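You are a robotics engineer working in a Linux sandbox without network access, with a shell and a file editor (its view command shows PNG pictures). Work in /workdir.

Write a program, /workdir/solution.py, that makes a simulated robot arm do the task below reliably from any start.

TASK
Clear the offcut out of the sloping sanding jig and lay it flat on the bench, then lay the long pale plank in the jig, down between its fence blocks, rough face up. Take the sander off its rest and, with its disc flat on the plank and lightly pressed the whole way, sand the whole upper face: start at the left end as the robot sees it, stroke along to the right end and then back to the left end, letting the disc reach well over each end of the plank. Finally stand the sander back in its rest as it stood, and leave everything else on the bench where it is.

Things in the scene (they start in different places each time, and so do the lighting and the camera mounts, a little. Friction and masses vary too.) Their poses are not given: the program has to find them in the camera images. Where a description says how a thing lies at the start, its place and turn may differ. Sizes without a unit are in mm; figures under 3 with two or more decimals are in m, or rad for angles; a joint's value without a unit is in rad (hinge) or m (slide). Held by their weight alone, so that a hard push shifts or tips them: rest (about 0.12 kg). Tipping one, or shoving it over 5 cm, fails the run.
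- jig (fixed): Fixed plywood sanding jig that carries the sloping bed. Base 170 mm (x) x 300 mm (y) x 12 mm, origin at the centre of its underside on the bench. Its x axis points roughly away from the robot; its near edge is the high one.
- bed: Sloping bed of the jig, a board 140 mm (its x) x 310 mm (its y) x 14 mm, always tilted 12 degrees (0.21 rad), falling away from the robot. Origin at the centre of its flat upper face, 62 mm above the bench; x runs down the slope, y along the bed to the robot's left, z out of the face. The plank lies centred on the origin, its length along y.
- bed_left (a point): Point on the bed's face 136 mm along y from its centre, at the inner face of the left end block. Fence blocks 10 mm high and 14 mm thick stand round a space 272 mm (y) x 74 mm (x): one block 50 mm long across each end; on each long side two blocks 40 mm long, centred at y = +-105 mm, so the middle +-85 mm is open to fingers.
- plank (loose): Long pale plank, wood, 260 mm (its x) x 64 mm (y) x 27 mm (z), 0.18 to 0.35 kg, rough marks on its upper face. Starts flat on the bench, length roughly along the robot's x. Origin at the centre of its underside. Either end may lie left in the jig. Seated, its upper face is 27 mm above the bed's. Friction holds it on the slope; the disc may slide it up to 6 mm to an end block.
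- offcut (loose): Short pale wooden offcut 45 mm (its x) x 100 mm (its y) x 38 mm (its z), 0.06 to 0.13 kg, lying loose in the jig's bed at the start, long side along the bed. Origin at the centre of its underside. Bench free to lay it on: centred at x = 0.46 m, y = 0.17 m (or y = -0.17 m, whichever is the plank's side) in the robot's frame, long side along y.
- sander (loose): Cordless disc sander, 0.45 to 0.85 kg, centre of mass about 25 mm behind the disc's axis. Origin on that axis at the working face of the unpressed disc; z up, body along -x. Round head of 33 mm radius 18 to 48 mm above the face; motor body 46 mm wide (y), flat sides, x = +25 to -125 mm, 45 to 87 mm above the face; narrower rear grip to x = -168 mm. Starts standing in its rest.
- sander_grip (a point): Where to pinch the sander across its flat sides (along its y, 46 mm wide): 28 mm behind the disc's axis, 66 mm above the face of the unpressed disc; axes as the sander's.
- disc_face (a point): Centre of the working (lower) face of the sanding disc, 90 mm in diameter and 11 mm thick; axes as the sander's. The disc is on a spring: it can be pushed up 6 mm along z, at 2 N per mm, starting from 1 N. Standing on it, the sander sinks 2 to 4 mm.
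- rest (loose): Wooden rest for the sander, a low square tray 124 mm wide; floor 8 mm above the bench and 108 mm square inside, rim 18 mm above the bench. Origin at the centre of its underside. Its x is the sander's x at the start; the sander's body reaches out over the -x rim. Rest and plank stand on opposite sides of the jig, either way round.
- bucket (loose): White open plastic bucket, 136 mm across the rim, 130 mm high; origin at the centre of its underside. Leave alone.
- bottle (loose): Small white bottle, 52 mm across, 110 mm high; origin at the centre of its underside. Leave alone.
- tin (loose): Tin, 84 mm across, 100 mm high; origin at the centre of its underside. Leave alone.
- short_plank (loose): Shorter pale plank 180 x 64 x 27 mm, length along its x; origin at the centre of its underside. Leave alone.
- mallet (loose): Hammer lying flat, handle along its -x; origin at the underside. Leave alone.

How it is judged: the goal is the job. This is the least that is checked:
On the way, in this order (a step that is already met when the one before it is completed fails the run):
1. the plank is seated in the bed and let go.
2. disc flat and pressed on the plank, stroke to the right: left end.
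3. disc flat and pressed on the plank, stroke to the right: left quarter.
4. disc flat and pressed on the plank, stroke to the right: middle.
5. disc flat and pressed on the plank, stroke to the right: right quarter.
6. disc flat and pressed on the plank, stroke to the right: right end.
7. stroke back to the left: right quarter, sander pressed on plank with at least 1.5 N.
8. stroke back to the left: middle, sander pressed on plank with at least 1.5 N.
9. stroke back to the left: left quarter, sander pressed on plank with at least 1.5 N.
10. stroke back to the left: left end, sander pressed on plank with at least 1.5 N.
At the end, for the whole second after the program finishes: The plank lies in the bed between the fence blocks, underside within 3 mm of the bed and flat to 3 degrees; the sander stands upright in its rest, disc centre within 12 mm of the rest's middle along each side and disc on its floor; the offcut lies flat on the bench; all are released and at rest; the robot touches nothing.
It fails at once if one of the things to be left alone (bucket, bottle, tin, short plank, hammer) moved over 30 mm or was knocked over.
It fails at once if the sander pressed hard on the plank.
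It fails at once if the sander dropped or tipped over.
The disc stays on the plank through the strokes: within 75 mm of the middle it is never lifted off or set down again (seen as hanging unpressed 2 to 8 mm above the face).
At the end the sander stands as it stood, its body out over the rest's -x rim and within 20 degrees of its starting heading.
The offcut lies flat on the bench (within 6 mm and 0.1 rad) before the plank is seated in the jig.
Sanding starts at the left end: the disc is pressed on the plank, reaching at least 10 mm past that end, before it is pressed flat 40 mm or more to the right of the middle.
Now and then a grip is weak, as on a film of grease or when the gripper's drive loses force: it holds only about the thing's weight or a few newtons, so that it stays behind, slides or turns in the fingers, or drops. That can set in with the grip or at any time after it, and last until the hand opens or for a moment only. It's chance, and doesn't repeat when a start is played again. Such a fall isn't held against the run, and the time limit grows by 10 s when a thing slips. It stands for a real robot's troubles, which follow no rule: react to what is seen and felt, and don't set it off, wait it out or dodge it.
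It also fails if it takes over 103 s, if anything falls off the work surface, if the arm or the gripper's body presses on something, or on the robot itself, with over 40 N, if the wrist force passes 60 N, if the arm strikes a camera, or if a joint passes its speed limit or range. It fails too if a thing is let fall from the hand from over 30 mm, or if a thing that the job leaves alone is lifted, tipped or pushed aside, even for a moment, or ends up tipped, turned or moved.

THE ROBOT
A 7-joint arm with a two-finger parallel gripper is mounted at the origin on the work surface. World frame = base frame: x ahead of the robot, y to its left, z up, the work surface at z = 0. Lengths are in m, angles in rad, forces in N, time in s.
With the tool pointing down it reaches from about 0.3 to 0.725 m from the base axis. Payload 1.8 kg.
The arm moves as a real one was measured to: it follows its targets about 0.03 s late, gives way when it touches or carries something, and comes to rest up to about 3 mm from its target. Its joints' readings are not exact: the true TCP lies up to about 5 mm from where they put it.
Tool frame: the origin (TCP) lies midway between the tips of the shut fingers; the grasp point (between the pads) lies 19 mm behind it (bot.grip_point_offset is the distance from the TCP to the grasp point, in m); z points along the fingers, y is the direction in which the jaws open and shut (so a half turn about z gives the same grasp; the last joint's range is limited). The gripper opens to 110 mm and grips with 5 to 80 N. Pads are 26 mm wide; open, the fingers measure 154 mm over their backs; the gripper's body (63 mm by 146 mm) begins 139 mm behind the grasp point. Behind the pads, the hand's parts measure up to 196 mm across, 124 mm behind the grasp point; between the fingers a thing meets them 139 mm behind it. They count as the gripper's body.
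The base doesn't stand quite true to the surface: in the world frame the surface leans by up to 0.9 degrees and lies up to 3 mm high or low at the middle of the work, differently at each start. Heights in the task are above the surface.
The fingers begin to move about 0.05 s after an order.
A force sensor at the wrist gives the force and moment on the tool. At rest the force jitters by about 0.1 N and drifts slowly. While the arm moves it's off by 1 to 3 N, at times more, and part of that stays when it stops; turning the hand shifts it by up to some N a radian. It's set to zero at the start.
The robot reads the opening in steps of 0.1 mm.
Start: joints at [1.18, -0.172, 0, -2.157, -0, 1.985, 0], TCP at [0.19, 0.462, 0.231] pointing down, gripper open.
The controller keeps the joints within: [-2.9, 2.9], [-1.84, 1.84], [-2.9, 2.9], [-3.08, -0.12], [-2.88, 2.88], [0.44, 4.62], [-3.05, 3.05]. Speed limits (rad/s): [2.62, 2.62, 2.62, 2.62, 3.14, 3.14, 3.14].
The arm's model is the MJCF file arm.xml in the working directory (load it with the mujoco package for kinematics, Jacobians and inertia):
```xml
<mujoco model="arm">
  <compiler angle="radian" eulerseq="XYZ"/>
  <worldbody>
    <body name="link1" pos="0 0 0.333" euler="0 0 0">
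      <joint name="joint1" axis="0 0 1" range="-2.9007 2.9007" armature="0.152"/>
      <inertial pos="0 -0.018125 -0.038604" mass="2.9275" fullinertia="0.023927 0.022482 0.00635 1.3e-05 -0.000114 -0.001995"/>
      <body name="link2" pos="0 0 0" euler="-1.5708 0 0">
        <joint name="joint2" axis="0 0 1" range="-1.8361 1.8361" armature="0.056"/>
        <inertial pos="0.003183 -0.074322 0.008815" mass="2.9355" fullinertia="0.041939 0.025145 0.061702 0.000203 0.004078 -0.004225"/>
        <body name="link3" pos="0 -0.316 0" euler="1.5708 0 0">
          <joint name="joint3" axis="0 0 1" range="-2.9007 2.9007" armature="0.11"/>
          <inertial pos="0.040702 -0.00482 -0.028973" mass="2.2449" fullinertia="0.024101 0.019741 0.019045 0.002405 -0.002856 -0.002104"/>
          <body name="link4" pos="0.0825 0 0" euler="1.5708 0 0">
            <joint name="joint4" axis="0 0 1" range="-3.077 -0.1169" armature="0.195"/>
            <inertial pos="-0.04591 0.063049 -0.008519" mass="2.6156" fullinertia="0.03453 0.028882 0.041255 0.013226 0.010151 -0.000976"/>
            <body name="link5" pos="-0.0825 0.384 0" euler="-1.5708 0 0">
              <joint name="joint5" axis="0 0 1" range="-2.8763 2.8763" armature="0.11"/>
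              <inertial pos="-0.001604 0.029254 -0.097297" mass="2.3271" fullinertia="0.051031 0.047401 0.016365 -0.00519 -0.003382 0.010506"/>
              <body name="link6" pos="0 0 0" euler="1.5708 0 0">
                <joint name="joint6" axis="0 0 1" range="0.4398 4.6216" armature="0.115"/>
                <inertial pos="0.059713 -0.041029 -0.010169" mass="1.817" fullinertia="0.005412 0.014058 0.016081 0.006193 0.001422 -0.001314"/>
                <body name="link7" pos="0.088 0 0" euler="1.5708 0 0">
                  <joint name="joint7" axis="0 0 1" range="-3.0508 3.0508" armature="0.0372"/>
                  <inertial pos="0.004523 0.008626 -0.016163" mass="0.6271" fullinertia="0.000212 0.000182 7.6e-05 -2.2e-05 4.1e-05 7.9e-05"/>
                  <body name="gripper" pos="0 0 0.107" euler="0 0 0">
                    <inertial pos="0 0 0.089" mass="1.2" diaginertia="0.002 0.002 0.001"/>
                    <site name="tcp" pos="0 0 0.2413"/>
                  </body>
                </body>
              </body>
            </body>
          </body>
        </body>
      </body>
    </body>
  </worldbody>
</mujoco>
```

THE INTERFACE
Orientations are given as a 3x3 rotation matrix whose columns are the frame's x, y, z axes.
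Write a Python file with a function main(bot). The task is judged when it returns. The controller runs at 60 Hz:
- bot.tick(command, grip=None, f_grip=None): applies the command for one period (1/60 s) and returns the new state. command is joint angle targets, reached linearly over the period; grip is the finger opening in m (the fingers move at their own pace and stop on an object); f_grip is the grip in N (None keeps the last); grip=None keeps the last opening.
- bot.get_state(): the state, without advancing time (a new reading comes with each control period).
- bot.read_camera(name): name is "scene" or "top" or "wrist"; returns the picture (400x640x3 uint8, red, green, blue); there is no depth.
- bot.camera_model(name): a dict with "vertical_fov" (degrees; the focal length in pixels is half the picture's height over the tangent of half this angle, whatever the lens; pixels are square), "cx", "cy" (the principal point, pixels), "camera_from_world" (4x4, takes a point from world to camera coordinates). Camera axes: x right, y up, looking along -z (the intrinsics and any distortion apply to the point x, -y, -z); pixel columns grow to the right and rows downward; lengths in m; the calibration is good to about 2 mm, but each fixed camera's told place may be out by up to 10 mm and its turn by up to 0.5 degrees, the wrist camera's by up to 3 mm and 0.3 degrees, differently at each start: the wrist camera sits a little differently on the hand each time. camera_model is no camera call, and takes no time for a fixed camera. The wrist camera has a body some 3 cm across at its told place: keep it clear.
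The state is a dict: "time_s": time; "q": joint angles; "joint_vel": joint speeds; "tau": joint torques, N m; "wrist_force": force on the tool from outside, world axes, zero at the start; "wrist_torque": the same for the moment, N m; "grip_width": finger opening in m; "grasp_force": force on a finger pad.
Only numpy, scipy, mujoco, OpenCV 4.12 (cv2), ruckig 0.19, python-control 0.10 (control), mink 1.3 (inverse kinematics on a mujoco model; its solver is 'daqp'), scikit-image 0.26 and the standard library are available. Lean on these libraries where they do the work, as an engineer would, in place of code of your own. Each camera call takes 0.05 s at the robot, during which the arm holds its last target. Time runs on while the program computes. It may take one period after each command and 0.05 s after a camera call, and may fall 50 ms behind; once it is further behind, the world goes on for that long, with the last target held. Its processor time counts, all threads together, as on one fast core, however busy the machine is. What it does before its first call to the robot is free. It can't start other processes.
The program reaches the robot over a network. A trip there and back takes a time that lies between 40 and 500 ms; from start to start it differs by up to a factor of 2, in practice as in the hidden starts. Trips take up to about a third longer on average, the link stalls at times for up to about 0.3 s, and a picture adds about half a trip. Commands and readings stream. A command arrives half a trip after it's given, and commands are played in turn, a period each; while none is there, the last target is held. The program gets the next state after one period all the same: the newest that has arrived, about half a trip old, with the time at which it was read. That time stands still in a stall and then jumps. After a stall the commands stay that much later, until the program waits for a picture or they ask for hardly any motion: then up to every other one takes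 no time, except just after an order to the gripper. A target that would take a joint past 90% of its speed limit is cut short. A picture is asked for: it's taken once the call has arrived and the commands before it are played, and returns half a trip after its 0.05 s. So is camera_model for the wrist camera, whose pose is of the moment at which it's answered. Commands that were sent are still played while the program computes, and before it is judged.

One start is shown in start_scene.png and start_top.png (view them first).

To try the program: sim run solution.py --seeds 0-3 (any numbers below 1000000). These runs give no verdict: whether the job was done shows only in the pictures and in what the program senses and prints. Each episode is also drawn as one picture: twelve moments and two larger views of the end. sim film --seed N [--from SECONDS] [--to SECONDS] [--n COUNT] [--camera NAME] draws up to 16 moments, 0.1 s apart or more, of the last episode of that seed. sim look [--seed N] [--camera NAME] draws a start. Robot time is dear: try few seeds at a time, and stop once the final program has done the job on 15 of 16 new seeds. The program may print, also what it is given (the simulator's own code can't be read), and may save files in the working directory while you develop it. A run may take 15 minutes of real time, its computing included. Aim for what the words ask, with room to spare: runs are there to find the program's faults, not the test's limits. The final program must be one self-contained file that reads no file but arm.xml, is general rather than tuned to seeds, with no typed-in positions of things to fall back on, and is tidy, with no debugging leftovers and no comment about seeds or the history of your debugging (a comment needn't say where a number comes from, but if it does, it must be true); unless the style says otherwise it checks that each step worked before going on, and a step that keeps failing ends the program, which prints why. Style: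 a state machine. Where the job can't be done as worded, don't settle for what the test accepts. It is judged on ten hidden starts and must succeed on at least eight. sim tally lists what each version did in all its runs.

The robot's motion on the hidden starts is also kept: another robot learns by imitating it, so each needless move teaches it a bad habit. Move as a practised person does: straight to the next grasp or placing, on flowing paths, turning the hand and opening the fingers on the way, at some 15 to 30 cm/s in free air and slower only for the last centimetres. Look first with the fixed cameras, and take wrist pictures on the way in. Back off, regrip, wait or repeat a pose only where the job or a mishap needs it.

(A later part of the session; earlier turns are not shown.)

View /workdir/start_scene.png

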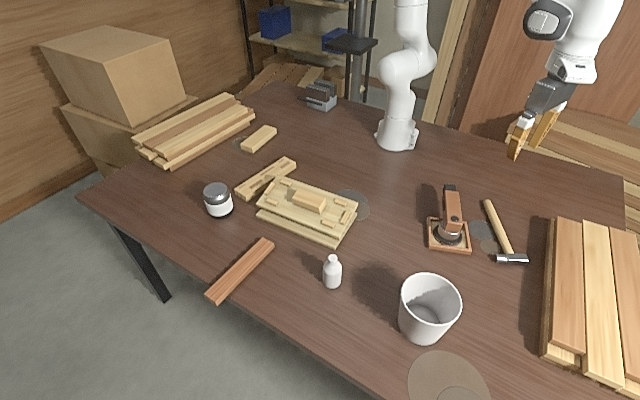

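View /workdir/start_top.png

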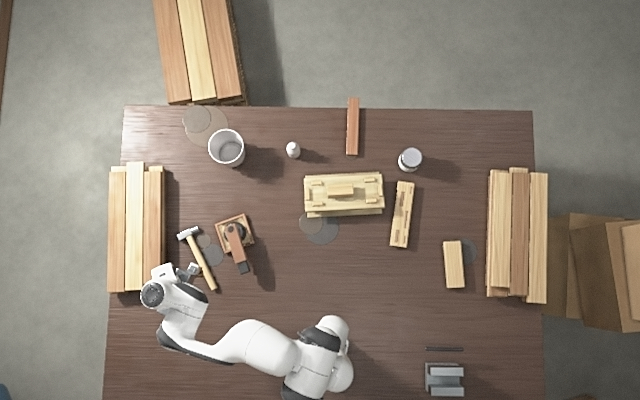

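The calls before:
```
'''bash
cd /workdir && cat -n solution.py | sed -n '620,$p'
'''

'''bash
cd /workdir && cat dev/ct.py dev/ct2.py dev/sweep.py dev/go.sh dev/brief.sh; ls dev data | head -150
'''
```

```text
   620	                continue
   621	            if gap < 0.018:
   622	                trim[:3] -= aside * 0.4 / (self.lag * RATE)
   623	                while 3 < self.stale < RATE:        # no feeling for the ground while the link stalls
   624	                    self.step(self.goal)
   625	            carried = self.force(RATE, 10)
   626	            if (self.force() - carried) @ up > TOUCH_FORCE * (1 if gap < 0.015 else 2):
   627	                if gap + give <= EARLY_TOUCH:
   628	                    return True
   629	                self.hold(self.lag + 0.1)           # a jolt passes, a touch stays
   630	                if (self.force(8) - carried) @ up > TOUCH_FORCE:
   631	                    return False
   632	        raise Setback("nothing was felt under the load")
   633	
   634	    def approach(self, target, *stages):
   635	        """Legs down the target's axis: those of the (distance, speed) stages that still lie ahead."""
   636	        distance = np.linalg.norm(self.goal[:3] - target[:3, 3])
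   637	        return [(backed(target, back), speed) for back, speed in stages if back <= distance]
   638	
   639	    def lower(self, target):
   640	        """Go down to the target with what is held, unless it pushes back hard."""
   641	        for goal in self.path(*self.approach(target, (0.03, BRISK), (0.0, 1.5 * self.creep))):
   642	            self.step(goal)
   643	            if self.force() @ -target[:3, 2] > 5 * TOUCH_FORCE:
   644	                return
   645	
   646	    def grasp(self, target, width, force, speed):
   647	        """Come down on a grasp pose and shut the fingers on a thing of this width."""
   648	        self.opening = width + FINGER_ROOM
   649	        path = self.path(*self.approach(target, (0.05, FAST), (0.008, speed), (0.0, 0.05)))
   650	        for goal in path[:-6]:
   651	            self.step(goal)
   652	            if (self.force(5) - self.force(RATE, 10)) @ -target[:3, 2] > 3 * TOUCH_FORCE:
   653	                self.let_go(self.opening)
   654	                raise Setback("the fingers struck something")
   655	        self.opening, self.grip_force = 0.0, force
   656	        for goal in path[-6:]:
   657	            self.step(goal)
   658	        self.await_grip(width)
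   659	
   660	    def await_grip(self, width):
   661	        self.hold_until(lambda: self.state["grip_width"],
   662	                        lambda widths: widths[-1] < width + 0.011 and np.ptp(widths) < 4e-4, count=4)
   663	        shut = self.state["grip_width"]
   664	        if abs(shut - width) > 0.011:
   665	            self.let_go(width + FINGER_ROOM)
   666	            raise Setback(f"the fingers shut to {shut * 1000:.0f} mm, not {width * 1000:.0f} mm")
   667	        self.held_width = shut
   668	
   669	    def grip_feels_weak(self):
   670	        return self.state["grasp_force"] < 0.75 * self.grip_force
   671	
   672	    def regrip(self):
   673	        """Open and shut on a thing that is supported, too quickly for it to slide away."""
   674	        width, self.held_width = self.held_width, None
   675	        for room in (0.016, FINGER_ROOM):
   676	            self.opening = width + room
   677	            self.hold(0.14)
   678	            self.opening = 0.0
   679	            self.hold(self.lag + 0.1)
   680	            self.await_grip(width)
   681	            if not self.grip_feels_weak():
   682	                return
   683	
   684	    def let_go(self, opening):
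   685	        """Open the fingers, easing off the push on what they held."""
   686	        self.held_width, self.parted_at, self.watch = None, self.hand(), None
   687	        self.opening = opening
   688	        start, easing = self.goal, np.r_[self.hand()[:3, 3] - self.goal[:3], 0, 0, 0]
   689	        up = -to_pose(start)[:3, 2]
   690	        easing[:3] = up * max(easing[:3] @ up, 0)
   691	        for i in range(1, 2 * RATE):
   692	            self.step(start + easing * min(i / 10, 1))
   693	            if self.state["grip_width"] > opening - 0.012:
   694	                return
   695	        raise Setback("the fingers didn't open")
   696	
   697	    def calibrate(self):
   698	        """Find the link's delay, and from the fingers in a picture how the camera sits on the hand."""
   699	        asked = self.bot.get_state()["time_s"]
   700	        self.lens = self.bot.camera_model("wrist")
   701	        image = self.bot.read_camera("wrist")
   702	        self.state = self.bot.get_state()
   703	        self.lag = max((self.state["time_s"] - asked) / 2, 0.15)
   704	        self.creep = min(0.022, 0.005 / self.lag)
   705	        self.mount = inv(self.hand()) @ inv(self.lens["camera_from_world"])
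   706	        fit = View(image, self.lens, self.mount).refine(
   707	            finger_outline(self.state["grip_width"]), np.eye(4), [0.002] * 6, reaches=(8, 5, 3, 2))
   708	        if fit.support > FAIR_FIT:
   709	            self.mount = inv(fit.pose) @ self.mount
   710	
   711	    def look(self):
   712	        """A wrist picture, with the fingers blocked out."""
   713	        self.settle()
   714	        image = self.bot.read_camera("wrist")
   715	        self.state = self.bot.get_state()
   716	        hand = self.hand()
   717	        view = View(image, self.lens, hand @ self.mount)
   718	        for side in (-1, 1):
   719	            view.block_out(apply(hand, finger_hull(self.state["grip_width"], side)))
   720	        return view
   721	
   722	
   723	# ---------------------------------------------------------------- the job
   724	
   725	ATTEMPTS = 4
   726	PRESS_FORCE = 6.5                   # about half of the disc spring's travel
   727	PRESS_GAIN = 2.5e-4                 # the hand's rise per newton too much, in one delay of the link
   728	STROKE_END = 0.120                  # the disc's centre; its rim is then 35 mm past the plank's end
   729	STROKE_SPEED = 0.08
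   730	
   731	
   732	@dataclass
   733	class Thing:
   734	    """Something to be picked up."""
   735	    shape: Shape
   736	    size: tuple             # the face it stands on (x, y), and its height
   737	    grasp: np.ndarray       # the hand's pose in the thing's frame
   738	    width: float
   739	    grip_force: float
   740	    pose: np.ndarray = None
   741	    in_hand: np.ndarray = None
   742	    fell: bool = False      # it has had to be sought, so it is approached with more care
   743	
   744	
   745	def level_hand(T, z, yaw, ahead=0.0):
   746	    """The hand pointing straight down at height z over a pose, shifted along its own x."""
   747	    return pose(T[0, 3], T[1, 3], z) @ spin(yaw) @ pose(ahead) @ DOWN
   748	
   749	
   750	def trusted(fit, name, resume=None, least=FAIR_FIT):
   751	    if fit.support < least:
   752	        raise Setback(f"the {name} isn't clear in the wrist picture", resume)
   753	    return fit.pose
   754	
   755	
   756	class Job:
   757	    """Each state is a method that does one step, checks it, and returns the next state."""
   758	
   759	    def __init__(self, bot):
   760	        self.bot = bot
   761	        self.arm = Arm(bot)
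   762	        self.offcut = Thing(OFFCUT, OFFCUT_SIZE, pose(z=0.010) @ spin(np.pi / 2) @ DOWN, OFFCUT_SIZE[0], 30)
   763	        self.plank = Thing(PLANK, PLANK_SIZE, pose(z=0.005) @ DOWN, PLANK_SIZE[1], 45)
   764	        # The pads are 5 mm above the grip point, so that the fingertips clear the sander's head.
   765	        sander_grasp = pose(*SANDER_GRIP) @ pose(z=0.005 - bot.grip_point_offset) @ DOWN
   766	        self.sander = Thing(SANDER, (0.07, 0.07, 0.087), sander_grasp, SANDER_WIDTH, 65)
   767	        self.bed = self.rest = None
   768	        self.hanging = None             # the wrist force with the sander hanging free over the plank
   769	        self.sanded = False
   770	        self.on_plank = False           # the strokes are done and the disc is still on the plank
   771	        # Where the job goes on when a thing isn't in the fingers as it should be.
   772	        self.after_loss = {self.take_offcut: self.seek_offcut, self.lay_offcut: self.seek_offcut,
   773	                           self.take_plank: self.seek_plank, self.seat_plank: self.seek_plank,
   774	                           self.take_sander: self.seek_sander, self.touch_plank: self.seek_sander,
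   775	                           self.stroke: self.seek_sander, self.rest_sander: self.seek_sander,
   776	                           self.regrip_sander: self.seek_sander}
   777	
   778	    def run(self):
   779	        state, setbacks = self.survey, Counter()
   780	        while state:
   781	            print(f"{self.arm.state['time_s']:5.1f} s  {state.__name__}")
   782	            try:
   783	                state = state()
   784	            except Setback as setback:
   785	                print(f"         {setback}")
   786	                setbacks[state] += 1
   787	                if setbacks[state] >= ATTEMPTS:
   788	                    print(f"Stopped: {state.__name__} failed {ATTEMPTS} times, the last time because {setback}.")
   789	                    return
   790	                state = setback.resume or (state if self.arm.held_width else self.after_loss.get(state, state))
   791	        print(f"{self.arm.state['time_s']:5.1f} s  done")
   792	
   793	    # Moves and looks that the states share.
   794	
   795	    def bench_z(self):
   796	        return (self.bed @ inv(BED_IN_JIG))[2, 3]
   797	
   798	    def here(self):
   799	        return to_pose(self.arm.goal)
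   800	
   801	    def go_and_look(self, hand, opening):
   802	        """Rise clear of what is near, fly to a hand pose and take a wrist picture."""
   803	        legs, here = [(hand, FAST)], self.here()
   804	        if here[2, 3] < 0.15:
   805	            legs.insert(0, (backed(here, max(0.11 - here[2, 3], 0.05)), FAST))
   806	        self.arm.move(*legs, opening=opening)
   807	        return self.arm.look()
   808	
   809	    def nearer_turn(self, hand):
   810	        """A hand pose or its half turn, whichever the wrist gets to more easily."""
   811	        return min((hand, hand @ spin(np.pi)),
   812	                   key=lambda T: abs(heading(T) - self.arm.goal[5]) + 10 * (abs(heading(T)) > 2.2))
   813	
   814	    def scenery(self, thing):
   815	        """What else a thing may lie on or beside."""
   816	        return [(BED, self.bed), (REST, self.rest)] + [
   817	            (other.shape, other.pose) for other in (self.offcut, self.plank) if other is not thing]
   818	
   819	    def free_grasp(self, thing):
   820	        """The grasp of a wooden thing nearest its middle at which the fingers strike nothing."""
   821	        half = (thing.width + FINGER_ROOM) / 2
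   822	        tips = np.array([(x, side * y, z) for x in (-0.013, 0, 0.013) for side in (-1, 1)
   823	                         for y, z in ((half - 0.012, 0), (half + 0.003, 0), (half + 0.018, -0.035))])
   824	        options = []
   825	        for share in (0, 0.1, -0.1, 0.2, -0.2):
   826	            hand = thing.pose @ thing.grasp @ pose(share * max(thing.size))
   827	            points = apply(hand, tips)
   828	            on_bench = points * (1, 1, 0) + (0, 0, self.bench_z())
   829	            ground = ground_under(on_bench, self.scenery(thing))
   830	            blocked = np.max((ground + on_bench[:, 2] + 0.002 - points[:, 2])[ground > 0], initial=0)
   831	            options.append((blocked + 0.03 * abs(share), backed(hand, min(blocked, 0.012))))
   832	        return self.nearer_turn(min(options, key=lambda option: option[0])[1])
   833	
   834	    def pick_up(self, thing, target, retake):
   835	        """Grasp a thing. If the grip goes weak as it is lifted, it is put back and the job goes on at retake."""
   836	        arm = self.arm
   837	        thing.in_hand = None
   838	        arm.grasp(target, thing.width, thing.grip_force, 0.06 if thing.fell else BRISK)
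   839	        # The fingers centre the thing and square it to the pads.
   840	        thing.in_hand = inv(target) @ thing.pose
   841	        thing.in_hand[:3, 3] = (inv(arm.hand()) @ thing.pose)[:3, 3] * (1, 0, 1)
   842	
   843	        def watch_lift():
   844	            if np.linalg.norm(apply(inv(target), arm.goal[:3])[:2]) > 0.015:
   845	                arm.watch = None
   846	            elif arm.grip_feels_weak():
   847	                arm.watch = None
   848	                arm.brake()
   849	                hardly_lifted = np.linalg.norm(arm.goal[:3] - target[:3, 3]) < 0.025
   850	                arm.lower(target)
   851	                arm.let_go(thing.width + FINGER_ROOM)
   852	                raise Setback("the grip went weak", retake if hardly_lifted else None)
   853	
   854	        arm.watch = watch_lift
   855	
   856	    def put_down(self, thing, target, *legs, give=0.0):
   857	        """Set a thing down and let go. Returns whether it touched where it should."""
   858	        as_planned = self.arm.set_down(target, *legs, give=give)
   859	        if not as_planned:
   860	            # It has slid or turned in the fingers: with a loose grip it turns flat as the hand goes on down.
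   861	            print("         it touched down early")
   862	            self.arm.grip_force = LOOSE_GRIP
   863	            self.arm.lower(target)
   864	        self.arm.let_go(thing.width + FINGER_ROOM)
   865	        thing.pose = target @ thing.in_hand
   866	        return as_planned
   867	
   868	    def seek(self, thing, name):
   869	        """Find a thing that has left the fingers, wherever near the hand it has come to rest."""
   870	        around = thing.pose if thing.in_hand is None else self.arm.parted_at @ thing.in_hand
   871	        thing.fell = True
   872	        ahead = 0.015
   873	        for _ in range(3):
   874	            hand = self.nearer_turn(around @ thing.grasp)
   875	            reach = np.hypot(*hand[:2, 3])
   876	            over = pose(*(hand[:2, 3] * np.clip(reach, 0.35, 0.63) / reach))
   877	            view = self.go_and_look(level_hand(over, 0.26, heading(hand), ahead), 0.11)
   878	            fit = self.fallen_fit(view, thing, around)
   879	            if fit.support < FAIR_FIT:      # it may be behind a finger: look from further back
   880	                ahead -= 0.06
   881	            elif np.linalg.norm((fit.pose - around)[:2, 3]) > 0.04 or ahead < 0:
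   882	                around, ahead = fit.pose, 0.015
   883	            else:
   884	                break
   885	        return trusted(fit, name, least=0.66)
   886	
   887	    def fallen_fit(self, view, thing, around):
   888	        """The best fit among the ways in which a thing dropped at a pose could lie on what is there."""
   889	        scenery = self.scenery(thing)
   890	
   891	        def fit_near(guess, span, turn, freedom):
   892	            fit = view.locate(thing.shape, guess, span, turn, freedom, heights=(0,))
   893	            if thing is not self.sander:
   894	                colours = view.colours(apply(fit.pose, face_grid(0.9 * thing.size[0], 0.8 * thing.size[1],
   895	                                                                 thing.size[2])[None]))
   896	                fit.support *= min(1, looks_pale(colours).sum() / (0.9 * colours.any(axis=2).sum() + 1))
   897	            return fit
   898	
   899	        def laid(T):
   900	            return settled(T, *thing.size[:2], self.bench_z(), scenery)
   901	
   902	        def candidates():
   903	            freedom = ROCKING if thing is self.sander else LYING
   904	            yield fit_near(thing.pose, 0.02, 0.15, freedom)
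   905	            spots = self.colour_matches(view, thing, around, scenery)
   906	            spots += [pose(*shift) @ around for shift in product((0, -0.05, 0.05), repeat=2)]
   907	            for spot in spots:
   908	                fit = fit_near(laid(spot), 0.028, 0.3, freedom)
   909	                yield best_fit([fit_near(laid(fit.pose), 0.012, 0.05, freedom), fit])
   910	
   911	        best = best_fit(candidates())
   912	        nudges = [pose(z=0.012), pose(turn=(0.15, 0, 0)), pose(turn=(0, 0.12, 0))]
   913	        while best.support < CLEAR_FIT:     # what it lies on may have moved too, so try it tipped and raised
   914	            tipped = max((fit_near(best.pose @ D, 0.012, 0.05, TUMBLED) for D in [*nudges, *inv(nudges)]),
   915	                         key=lambda fit: fit.support)
   916	            if tipped.support < best.support + 0.04:
   917	                break
   918	            best = tipped
   919	        return best
   920	
   921	    def colour_matches(self, view, thing, around, scenery):
   922	        """Level poses at which a thing's colours show, for when it has bounced or turned a long way."""
   923	        near = np.hypot(PLAN_X - around[0, 3], PLAN_Y - around[1, 3]) < 0.22
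   924	        yaws = heading(around) + np.radians(np.arange(-90, 90, 7.5))
   925	        if thing is self.sander:
   926	            return [best_match([channel * near for channel in sander_channels(view, self.bench_z() + z)[:2]],
   927	                               sander_template, 0.18, yaws).pose for z in (0.0, 0.09)]
   928	        z = self.bench_z() + thing.size[2]
   929	        pale = looks_pale(plan_of(view, z)) & near
   930	        cells = np.column_stack([PLAN_X[pale], PLAN_Y[pale], np.full(pale.sum(), z)])
   931	        eye = view.camera[:3, 3]
   932	        beyond = eye + 1.1 * (cells - eye)
   933	        pale[pale] = np.min([shape.clear_share(apply(inv(T), eye), apply(inv(T), beyond)) for shape, T in scenery],
   934	                            axis=0) == 1
   935	        return [best_match([pale.astype(np.float32)], slab_template(*thing.size[:2]), 0.17, yaws).pose]
   936	
   937	    def look_at_sander_in_hand(self):
   938	        """Measure in a wrist picture how the sander sits in the fingers; failing that, it goes to its rest."""
   939	        view = self.arm.look()
   940	        hand = self.arm.hand()
   941	        pads = pose(z=-self.bot.grip_point_offset)
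   942	
   943	        def best_of(slides, turns):
   944	            guesses = (hand @ pads @ pose(z=z, turn=(0, turn, 0)) @ inv(pads) @ self.sander.in_hand
   945	                       for z, turn in product(slides, turns))
   946	            return max((view.locate(SANDER, guess, (0.012, 0.003), 0, PINCHED, heights=(0,)) for guess in guesses),
   947	                       key=lambda fit: fit.support)
   948	
   949	        fit = best_of((0,), (0, 0.04, -0.04))
   950	        if fit.support < 0.78:
   951	            fit = best_of(np.arange(-0.008, 0.035, 0.008), np.arange(-0.28, 0.29, 0.04))
   952	        self.sander.in_hand = inv(hand) @ trusted(fit, "sander", self.rest_sander)
   953	
   954	    def plank_is_seated(self):
   955	        offset = inv(self.bed) @ self.plank.pose
   956	        corners = apply(offset, np.array(list(product((-0.5, 0.5), (-0.5, 0.5), [0]))) * PLANK_SIZE)
   957	        return outside(corners[:, 0], corners[:, 1], 0.074, 0.272).max() < 0.0025 and corners[:, 2].max() < 0.004
   958	
   959	    def locate_sander_in_rest(self, height, span, turn):
   960	        standing = pose(z=REST_FLOOR - SANDER_SINK)
   961	        view = self.go_and_look(level_hand(self.rest, height, heading(self.rest), -0.035), SANDER_WIDTH + FINGER_ROOM)
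   962	        sander = trusted(view.locate(SANDER, self.rest @ standing, span, turn, ROCKING), "sander", self.seek_sander)
   963	        guess = self.rest if self.sanded else pose(*sander[:3, 3]) @ spin(heading(sander)) @ inv(standing)
   964	        self.rest = trusted(view.locate(REST, guess, 0.02, 0.08, STANDING, [(SANDER, sander)]), "rest")
   965	        self.sander.pose = sander
   966	
   967	    def sander_is_in_rest(self):
   968	        offset = inv(self.rest) @ self.sander.pose
   969	        return np.abs(offset[:2, 3]).max() < 0.0105 and abs(heading(offset)) < 0.2 and tilt(offset) < 0.075
   970	
   971	    def plank_face(self):
   972	        """The middle of the seated plank's upper face, with the bed's axes."""
   973	        x, y, _ = (inv(self.bed) @ self.plank.pose)[:3, 3]
   974	        return self.bed @ pose(x, y, PLANK_SIZE[2])
   975	
   976	    def watch_lift_off_plank(self):
   977	        """Left behind on the slope the sander would slide off, so make sure that it comes with the hand."""
   978	        arm, start = self.arm, self.arm.hand()
   979	        up = -start[:3, 2]
   980	
   981	        def watch():
   982	            risen = (arm.hand() - start)[:3, 3] @ up
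   983	            if risen > 0.016:
   984	                arm.watch, self.on_plank = None, False
   985	            elif arm.grip_feels_weak() or (risen > 0.007 and (arm.force(4) - self.hanging) @ up > 2.0):
   986	                arm.watch = None
   987	                raise Setback("the grip is too weak to lift the sander", self.regrip_sander)
   988	
   989	        arm.watch = watch
   990	
   991	    # The states.
   992	
   993	    def survey(self):
   994	        lens = self.bot.camera_model("top")
   995	        jig, plank, rest = rough_layout(View(self.bot.read_camera("top"), lens, inv(lens["camera_from_world"])))
   996	        if min(jig.support, plank.support) < 0.6 or rest.support < 0.25:
   997	            raise Setback("the top camera doesn't show the jig, the plank and the sander")
   998	        self.bed, self.plank.pose, self.rest = jig.pose @ BED_IN_JIG, plank.pose, rest.pose
   999	        self.arm.calibrate()
  1000	        return self.find_jig
  1001	
  1002	    def find_jig(self):
  1003	        view = self.go_and_look(level_hand(self.bed, 0.24, heading(self.bed) + np.pi / 2, 0.038), None)
  1004	        bed = trusted(view.locate(BED, self.bed, 0.032, 0.08, STANDING), "jig")
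  1005	        # The top camera's error is much the same all over the bench.
  1006	        correction = pose(*(bed - self.bed)[:3, 3])
  1007	        self.bed, self.plank.pose, self.rest = bed, correction @ self.plank.pose, correction @ self.rest
  1008	        # Pale wood on pale wood: the offcut's edges may be faint.
  1009	        self.offcut.pose = bed
  1010	        offcut = view.locate(OFFCUT, bed, (0.014, 0.07), 0.1, IN_PLANE, heights=(0,))
  1011	        self.offcut.pose = trusted(offcut, "offcut", self.seek_offcut, least=0.4)
  1012	        return self.take_offcut
  1013	
  1014	    def take_offcut(self):
  1015	        self.pick_up(self.offcut, self.free_grasp(self.offcut), self.take_offcut)
  1016	        return self.lay_offcut
  1017	
  1018	    def lay_offcut(self):
  1019	        spot = offcut_spot(self.bed, self.plank.pose)
  1020	        target = self.nearer_turn(pose(*spot, self.bench_z()) @ inv(self.offcut.in_hand))
  1021	        clear = self.bench_z() + 0.115
  1022	        lifted = backed(self.here(), max(clear - self.here()[2, 3], 0.045))
  1023	        if self.put_down(self.offcut, target, (lifted, BRISK), (at_height(target, clear), FAST)):
  1024	            return self.find_plank
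  1025	        return self.seek_offcut
  1026	
  1027	    def seek_offcut(self):
  1028	        self.offcut.pose = T = self.seek(self.offcut, "offcut")
  1029	        corners = apply(T, np.array(list(product((-0.5, 0, 0.5), (-0.5, 0, 0.5), [0]))) * OFFCUT_SIZE)
  1030	        on_bench = corners[:, 2].max() < self.bench_z() + 0.014 and tilt(T) < 0.1
  1031	        in_the_way = outside(*local_xy(self.plank.pose, corners[:, 0], corners[:, 1]), 0.05, 0.14).min() < 0.005
  1032	        return self.find_plank if on_bench and not in_the_way else self.take_offcut
  1033	
  1034	    def find_plank(self):
  1035	        guess = self.plank.pose
  1036	        view = self.go_and_look(level_hand(guess, 0.16, heading(guess), 0.01), self.plank.width + FINGER_ROOM)
  1037	        fit = best_fit(view.locate(PLANK, guess @ spin(end), 0.028, 0.1, STANDING) for end in (0, np.pi))
  1038	        self.plank.pose = trusted(fit, "plank", self.seek_plank)
  1039	        return self.take_plank
  1040	
  1041	    def take_plank(self):
  1042	        self.pick_up(self.plank, self.free_grasp(self.plank), self.take_plank)
  1043	        return self.seat_plank
  1044	
  1045	    def seat_plank(self):
  1046	        here = self.here()
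  1047	        # The far end swings in towards the jig, away from the things at the back of the bench.
  1048	        inwards = np.sign(self.bed[1, 3] - here[1, 3])
  1049	        target = min((self.bed @ spin(turn) @ inv(self.plank.in_hand) for turn in (np.pi / 2, -np.pi / 2)),
  1050	                     key=lambda T: abs(heading(T) - heading(here) - 0.7 * inwards))
  1051	        lifted = pose(-0.02) @ at_height(here, max(self.bench_z() + 0.12, here[2, 3] + 0.04))
  1052	        self.put_down(self.plank, target, (lifted, FAST), (backed(target, 0.055), FAST))
  1053	        return self.check_plank
  1054	
  1055	    def check_plank(self):
  1056	        guess = self.plank.pose
  1057	        view = self.go_and_look(level_hand(guess, 0.2, heading(self.here()), 0.015), None)
  1058	        bed = trusted(view.locate(BED, self.bed, 0.008, 0.015, STANDING, [(PLANK, guess)]), "jig", self.seek_plank)
  1059	        fit = view.locate(PLANK, bed @ inv(self.bed) @ guess, 0.012, 0.06, PLACED)
  1060	        self.plank.pose = trusted(fit, "plank", self.seek_plank)
  1061	        self.bed = bed
  1062	        if not self.plank_is_seated():
  1063	            raise Setback("the plank isn't down between the fence blocks", self.take_plank)
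  1064	        return self.find_sander
  1065	
  1066	    def seek_plank(self):
  1067	        self.plank.pose = self.seek(self.plank, "plank")
  1068	        return self.find_sander if self.plank_is_seated() else self.take_plank
  1069	
  1070	    def find_sander(self):
  1071	        self.locate_sander_in_rest(0.19, 0.028, 0.2)
  1072	        return self.take_sander
  1073	
  1074	    def take_sander(self):
  1075	        self.pick_up(self.sander, self.sander.pose @ self.sander.grasp, self.take_sander)
  1076	        return self.rest_sander if self.sanded else self.touch_plank
  1077	
  1078	    def seek_sander(self):
  1079	        self.on_plank = False
  1080	        self.sander.pose = self.seek(self.sander, "sander")
  1081	        return self.check_sander if self.sanded and self.sander_is_in_rest() else self.take_sander
  1082	
  1083	    def touch_plank(self):
  1084	        left_end = self.plank_face() @ pose(y=STROKE_END)
  1085	        hover = left_end @ pose(z=0.035) @ inv(self.sander.in_hand)
  1086	        self.arm.move((at_height(self.here(), hover[2, 3]), FAST), (hover, FAST))
  1087	        self.look_at_sander_in_hand()
  1088	        self.hanging = self.arm.state["wrist_force"]
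  1089	        if not self.arm.set_down(left_end @ inv(self.sander.in_hand), give=SANDER_SINK):
  1090	            raise Setback("the disc touched early")
  1091	        return self.stroke
  1092	
  1093	    def stroke(self):
  1094	        arm, face, left = self.arm, self.plank_face(), self.here()
  1095	        # Rounding the turn at the right end cuts it short by this much.
  1096	        rounding = STROKE_SPEED * BLEND @ np.abs(np.arange(len(BLEND)) - (len(BLEND) - 1) / 2) / RATE
  1097	        right = pose(*(-(2 * STROKE_END + rounding) * face[:3, 1])) @ left
  1098	        up, rise, presses = face[:3, 2], 0.0, []
  1099	        for goal in arm.path((right, STROKE_SPEED), (left, STROKE_SPEED)):
  1100	            presses.append((arm.force() - self.hanging) @ up)
  1101	            rise += PRESS_GAIN * np.clip(presses[-1] - PRESS_FORCE, -8, 8) / (arm.lag * RATE)
  1102	            rise = np.clip(rise, -0.012, 0.012)
  1103	            arm.step(goal + np.r_[rise * up, 0, 0, 0])
  1104	        smooth = np.convolve(presses, np.ones(12) / 12, "valid")
  1105	        print(f"         pressed with {smooth.min():.1f} to {smooth.max():.1f} N")
  1106	        if smooth.min() < 2.0:
  1107	            raise Setback("the disc wasn't pressed all the way")
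  1108	        self.sanded = self.on_plank = True
  1109	        return self.rest_sander
  1110	
  1111	    def rest_sander(self):
  1112	        here = self.here()
  1113	        target = self.rest @ pose(z=REST_FLOOR) @ inv(self.sander.in_hand)
  1114	        over_rest = np.linalg.norm((here - target)[:2, 3]) < 0.04
  1115	        clear = target[2, 3] + 0.03 if over_rest else self.bench_z() + 0.18
  1116	        lifted = backed(here, max(clear - here[2, 3], 0.04 if self.on_plank else 0))
  1117	        legs = [(lifted, BRISK), (at_height(target, lifted[2, 3]), FAST)]
  1118	        if self.on_plank:
  1119	            legs.insert(0, (backed(here, 0.02), 0.05))
  1120	            self.watch_lift_off_plank()
  1121	        self.put_down(self.sander, target, *legs, give=SANDER_SINK)
  1122	        return self.check_sander
  1123	
  1124	    def regrip_sander(self):
  1125	        self.arm.regrip()
  1126	        self.arm.move((backed(self.here(), 0.025), BRISK))
  1127	        self.on_plank = False
  1128	        self.look_at_sander_in_hand()
  1129	        return self.rest_sander
  1130	
  1131	    def check_sander(self):
  1132	        self.locate_sander_in_rest(0.16, 0.02, 0.1)
  1133	        if not self.sander_is_in_rest():
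  1134	            raise Setback("the sander doesn't stand in its rest", self.take_sander)
  1135	        return None if self.sanded else self.take_sander
  1136	
  1137	
  1138	def main(bot):
  1139	    Job(bot).run()
```

```text
exec(open('dev/show.py').read().split("if __name__=='__main__':\n  ims")[0])
import glob
bm=best_match
def best_match(ch,t,r,y):
    f=bm(ch,t,r,y);ch=[c.copy() for c in ch]
    x,yy=local_xy(f.pose,PLAN_X,PLAN_Y)
    for c in ch:c[outside(x+(.05 if t is sander_template else 0),yy,.3,.33 if r>.2 else .14)<0]=0
    g=bm(ch,t,r,y);print('| %.3f %.3f %4.0f  %.2f/%.2f'%(*f.pose[:2,3],np.degrees(heading(f.pose)),f.support,g.support),end=' ');return f
for i in range(16):
    d=pickle.load(open(f'data/s{i}.pkl','rb'));print(i,end=' ');j,p,r=rough_layout(View(d['top'],d['top_m'],inv(d['top_m']['camera_from_world'])));print(offcut_spot(j.pose,p.pose)*1e3)
for f in sorted(glob.glob('data/r*.pkl')):
    print(f,end=' ');rough_layout(view(pickle.load(open(f,'rb'))['pics'][0]));print()
exec(open('dev/show.py').read().split("if __name__=='__main__':\n  ims")[0])
import glob
m0=pickle.load(open('data/s2.pkl','rb'))['top_m'];ims=[];S=[]
for f in sorted(glob.glob('data/looks/*.png')):
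    im=cv2.imread(f)[...,::-1].copy();v=View(im,m0,inv(m0['camera_from_world']));j,p,r=rough_layout(v);S.append([j.support,p.support,r.support,*np.degrees([heading(x.pose) for x in (j,p,r)])])
    o=im.copy()
    for T,rc in ((j.pose,(0,0,.17,.31,.05)),(p.pose,(0,0,.26,.064,.027)),(r.pose,(-.07,0,.19,.046,.087))):
        cv2.polylines(o,[v.project(apply(T,[a for a,b in rectangle(*rc)])).round().astype(np.int32)],True,(0,255,0))
    ims.append(o[130:310,170:490])
print(np.min(S,0),np.max(S,0),np.sort(S,0)[:4,:3])
cv2.imwrite('pics/m.png',np.vstack([np.hstack(ims[i:i+6]) for i in range(0,48,6)])[...,::-1])
exec(open('dev/show.py').read().split("if __name__=='__main__':\n  ims")[0])
import glob,os
m0=pickle.load(open('data/s2.pkl','rb'))['top_m']
if not os.path.exists('data/lay.pk'):
    lay=[]
    for f in sorted(glob.glob('data/looks/*.png')):
        im=cv2.imread(f)[...,::-1].copy();v=View(im,m0,inv(m0['camera_from_world']));j,p,r=rough_layout(v);obs=[]
        X,Y=np.meshgrid(np.arange(.55,.98,.004),np.arange(-.55,.55,.004),indexing='ij');used=X*0>1
        for R_,z in ((.068,.13),(.042,.1),(.026,.08)):
            c=v.colours(np.dstack([X,Y,X*0+z]));w=((c[...,0]-c[...,2]<14)&(c.min(2)>125)&~used).astype('f4')
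            g=np.hypot(*np.mgrid[-25:26,-25:26])*.004;k=contrast((g<R_)*1.,((g>R_+.004)&(g<R_+.02))*1.,.8)
            s=cv2.filter2D(w,-1,k);i=np.unravel_index(s.argmax(),s.shape);obs.append((X[i],Y[i],R_,max(z,.11) if R_<.03 else z));used|=np.hypot(X-X[i],Y-Y[i])<R_+.035
        lay.append((f,j.pose,p.pose,r.pose,obs))
    pickle.dump(lay,open('data/lay.pk','wb'))
lay=pickle.load(open('data/lay.pk','rb'));O=np.array([l[4] for l in lay]);print('obst x range',O[:,:,0].min(0)*1e3,O[:,:,0].max(0)*1e3,'|y|',abs(O[:,:,1]).min(0)*1e3,abs(O[:,:,1]).max(0)*1e3)
class B:
    grip_point_offset=.0189
    def get_state(s): return dict(q=np.array([1.18,-.172,0,-2.157,0,1.985,0]),wrist_force=np.zeros(3))
class Stop(Exception):pass
J=Job(B());res=[]
for f,j,p,r,obs in lay:
    J.bed=j@BED_IN_JIG;J.plank.pose=p;J.plank.in_hand=inv(J.plank.grasp);J.arm.goal=to_vector(p@J.plank.grasp);P=[]
    J.put_down=lambda th,t,*legs:P.extend(J.arm.path(*legs,(t,BRISK)))
    J.seat_plank();pts=np.array([apply(to_pose(g)@J.plank.in_hand,face_grid(.26,.064)) for g in P])-(0,0,.004)
    D=np.array([np.hypot(np.maximum(np.hypot(pts[...,0]-x,pts[...,1]-y)-R_,0),np.maximum(pts[...,2]-z,0)).min(1) for x,y,R_,z in obs])
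    k=D.min(1).argmin();res.append((round(D.min()*1e3),f[-7:-4],int(k),'start',round(D[k,0]*1e3),'end',round(D[k,-1]*1e3),'at',int(D[k].argmin()),len(P)))
for r in sorted(res)[:10]:print(r)
#!/bin/bash
# usage: go.sh seed...   (logged runs, a few at a time)
cd /workdir; [ -f dev/p1_vision.py ] && cat dev/p[1-4]_*.py > solution.py
for s in "$@"; do
 ( cat solution.py; sed "s#'data/cap_%d.pkl'%_os.getpid()#'data/r$s.pkl'#" dev/tail.py; cat dev/inj$s.py 2>/dev/null ) > dev/logged_$s.py
 ( sim run dev/logged_$s.py --seeds $s > data/out$s.txt 2>&1; rm dev/logged_$s.py ) &
 while [ $(jobs -r | wc -l) -ge 4 ]; do sleep 1; done
done; wait
for s in "$@"; do cat data/out$s.txt; done
grep -v -e drawn -e '^1 run' -e printed | sed -E 's/  peaks .*limit\)//' | awk '/^ +[0-9.]+ s  /{printf " %s@%s",$3,$1;next} /^seed/{printf "\n%s",$0;next} {sub(/^ +/,"");printf " «%s»",$0}'; echo
data:
e14.pkl
e2.pkl
e6.pkl
e9.pkl
gt.pk
lay.pk
looks
out0.txt
out1.txt
out10.txt
out11.txt
out12.txt
out13.txt
out2.txt
out20.txt
out21.txt
out22.txt
out23.txt
out24.txt
out25.txt
out26.txt
out27.txt
out28.txt
out3.txt
out4.txt
out5.txt
out6.txt
out7.txt
out8.txt
out9.txt
r0.pkl
r1.pkl
r10.pkl
r11.pkl
r12.pkl
r13.pkl
r2.pkl
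r20.pkl
r21.pkl
r22.pkl
r23.pkl
r24.pkl
r25.pkl
r26.pkl
r27.pkl
r28.pkl
r3.pkl
r4.pkl
r5.pkl
r6.pkl
r7.pkl
r8.pkl
r9.pkl
s0.pkl
s1.pkl
s10.pkl
s11.pkl
s12.pkl
s13.pkl
s14.pkl
s15.pkl
s2.pkl
s3.pkl
s4.pkl
s5.pkl
s6.pkl
s7.pkl
s8.pkl
s9.pkl

dev:
bench.py
brief.sh
cap.py
coarse.py
cop.py
ct.py
ct2.py
dyn.py
explore.py
fing.py
g.py
go.sh
hue.py
ih.py
m.py
old
pm.py
r.py
r20.pkl
r21.pkl
r22.pkl
reach.py
show.py
show2.py
sk.py
sm.py
sup.py
sweep.py
tail.py
tr.py
vt.py
w.py
z.py
```

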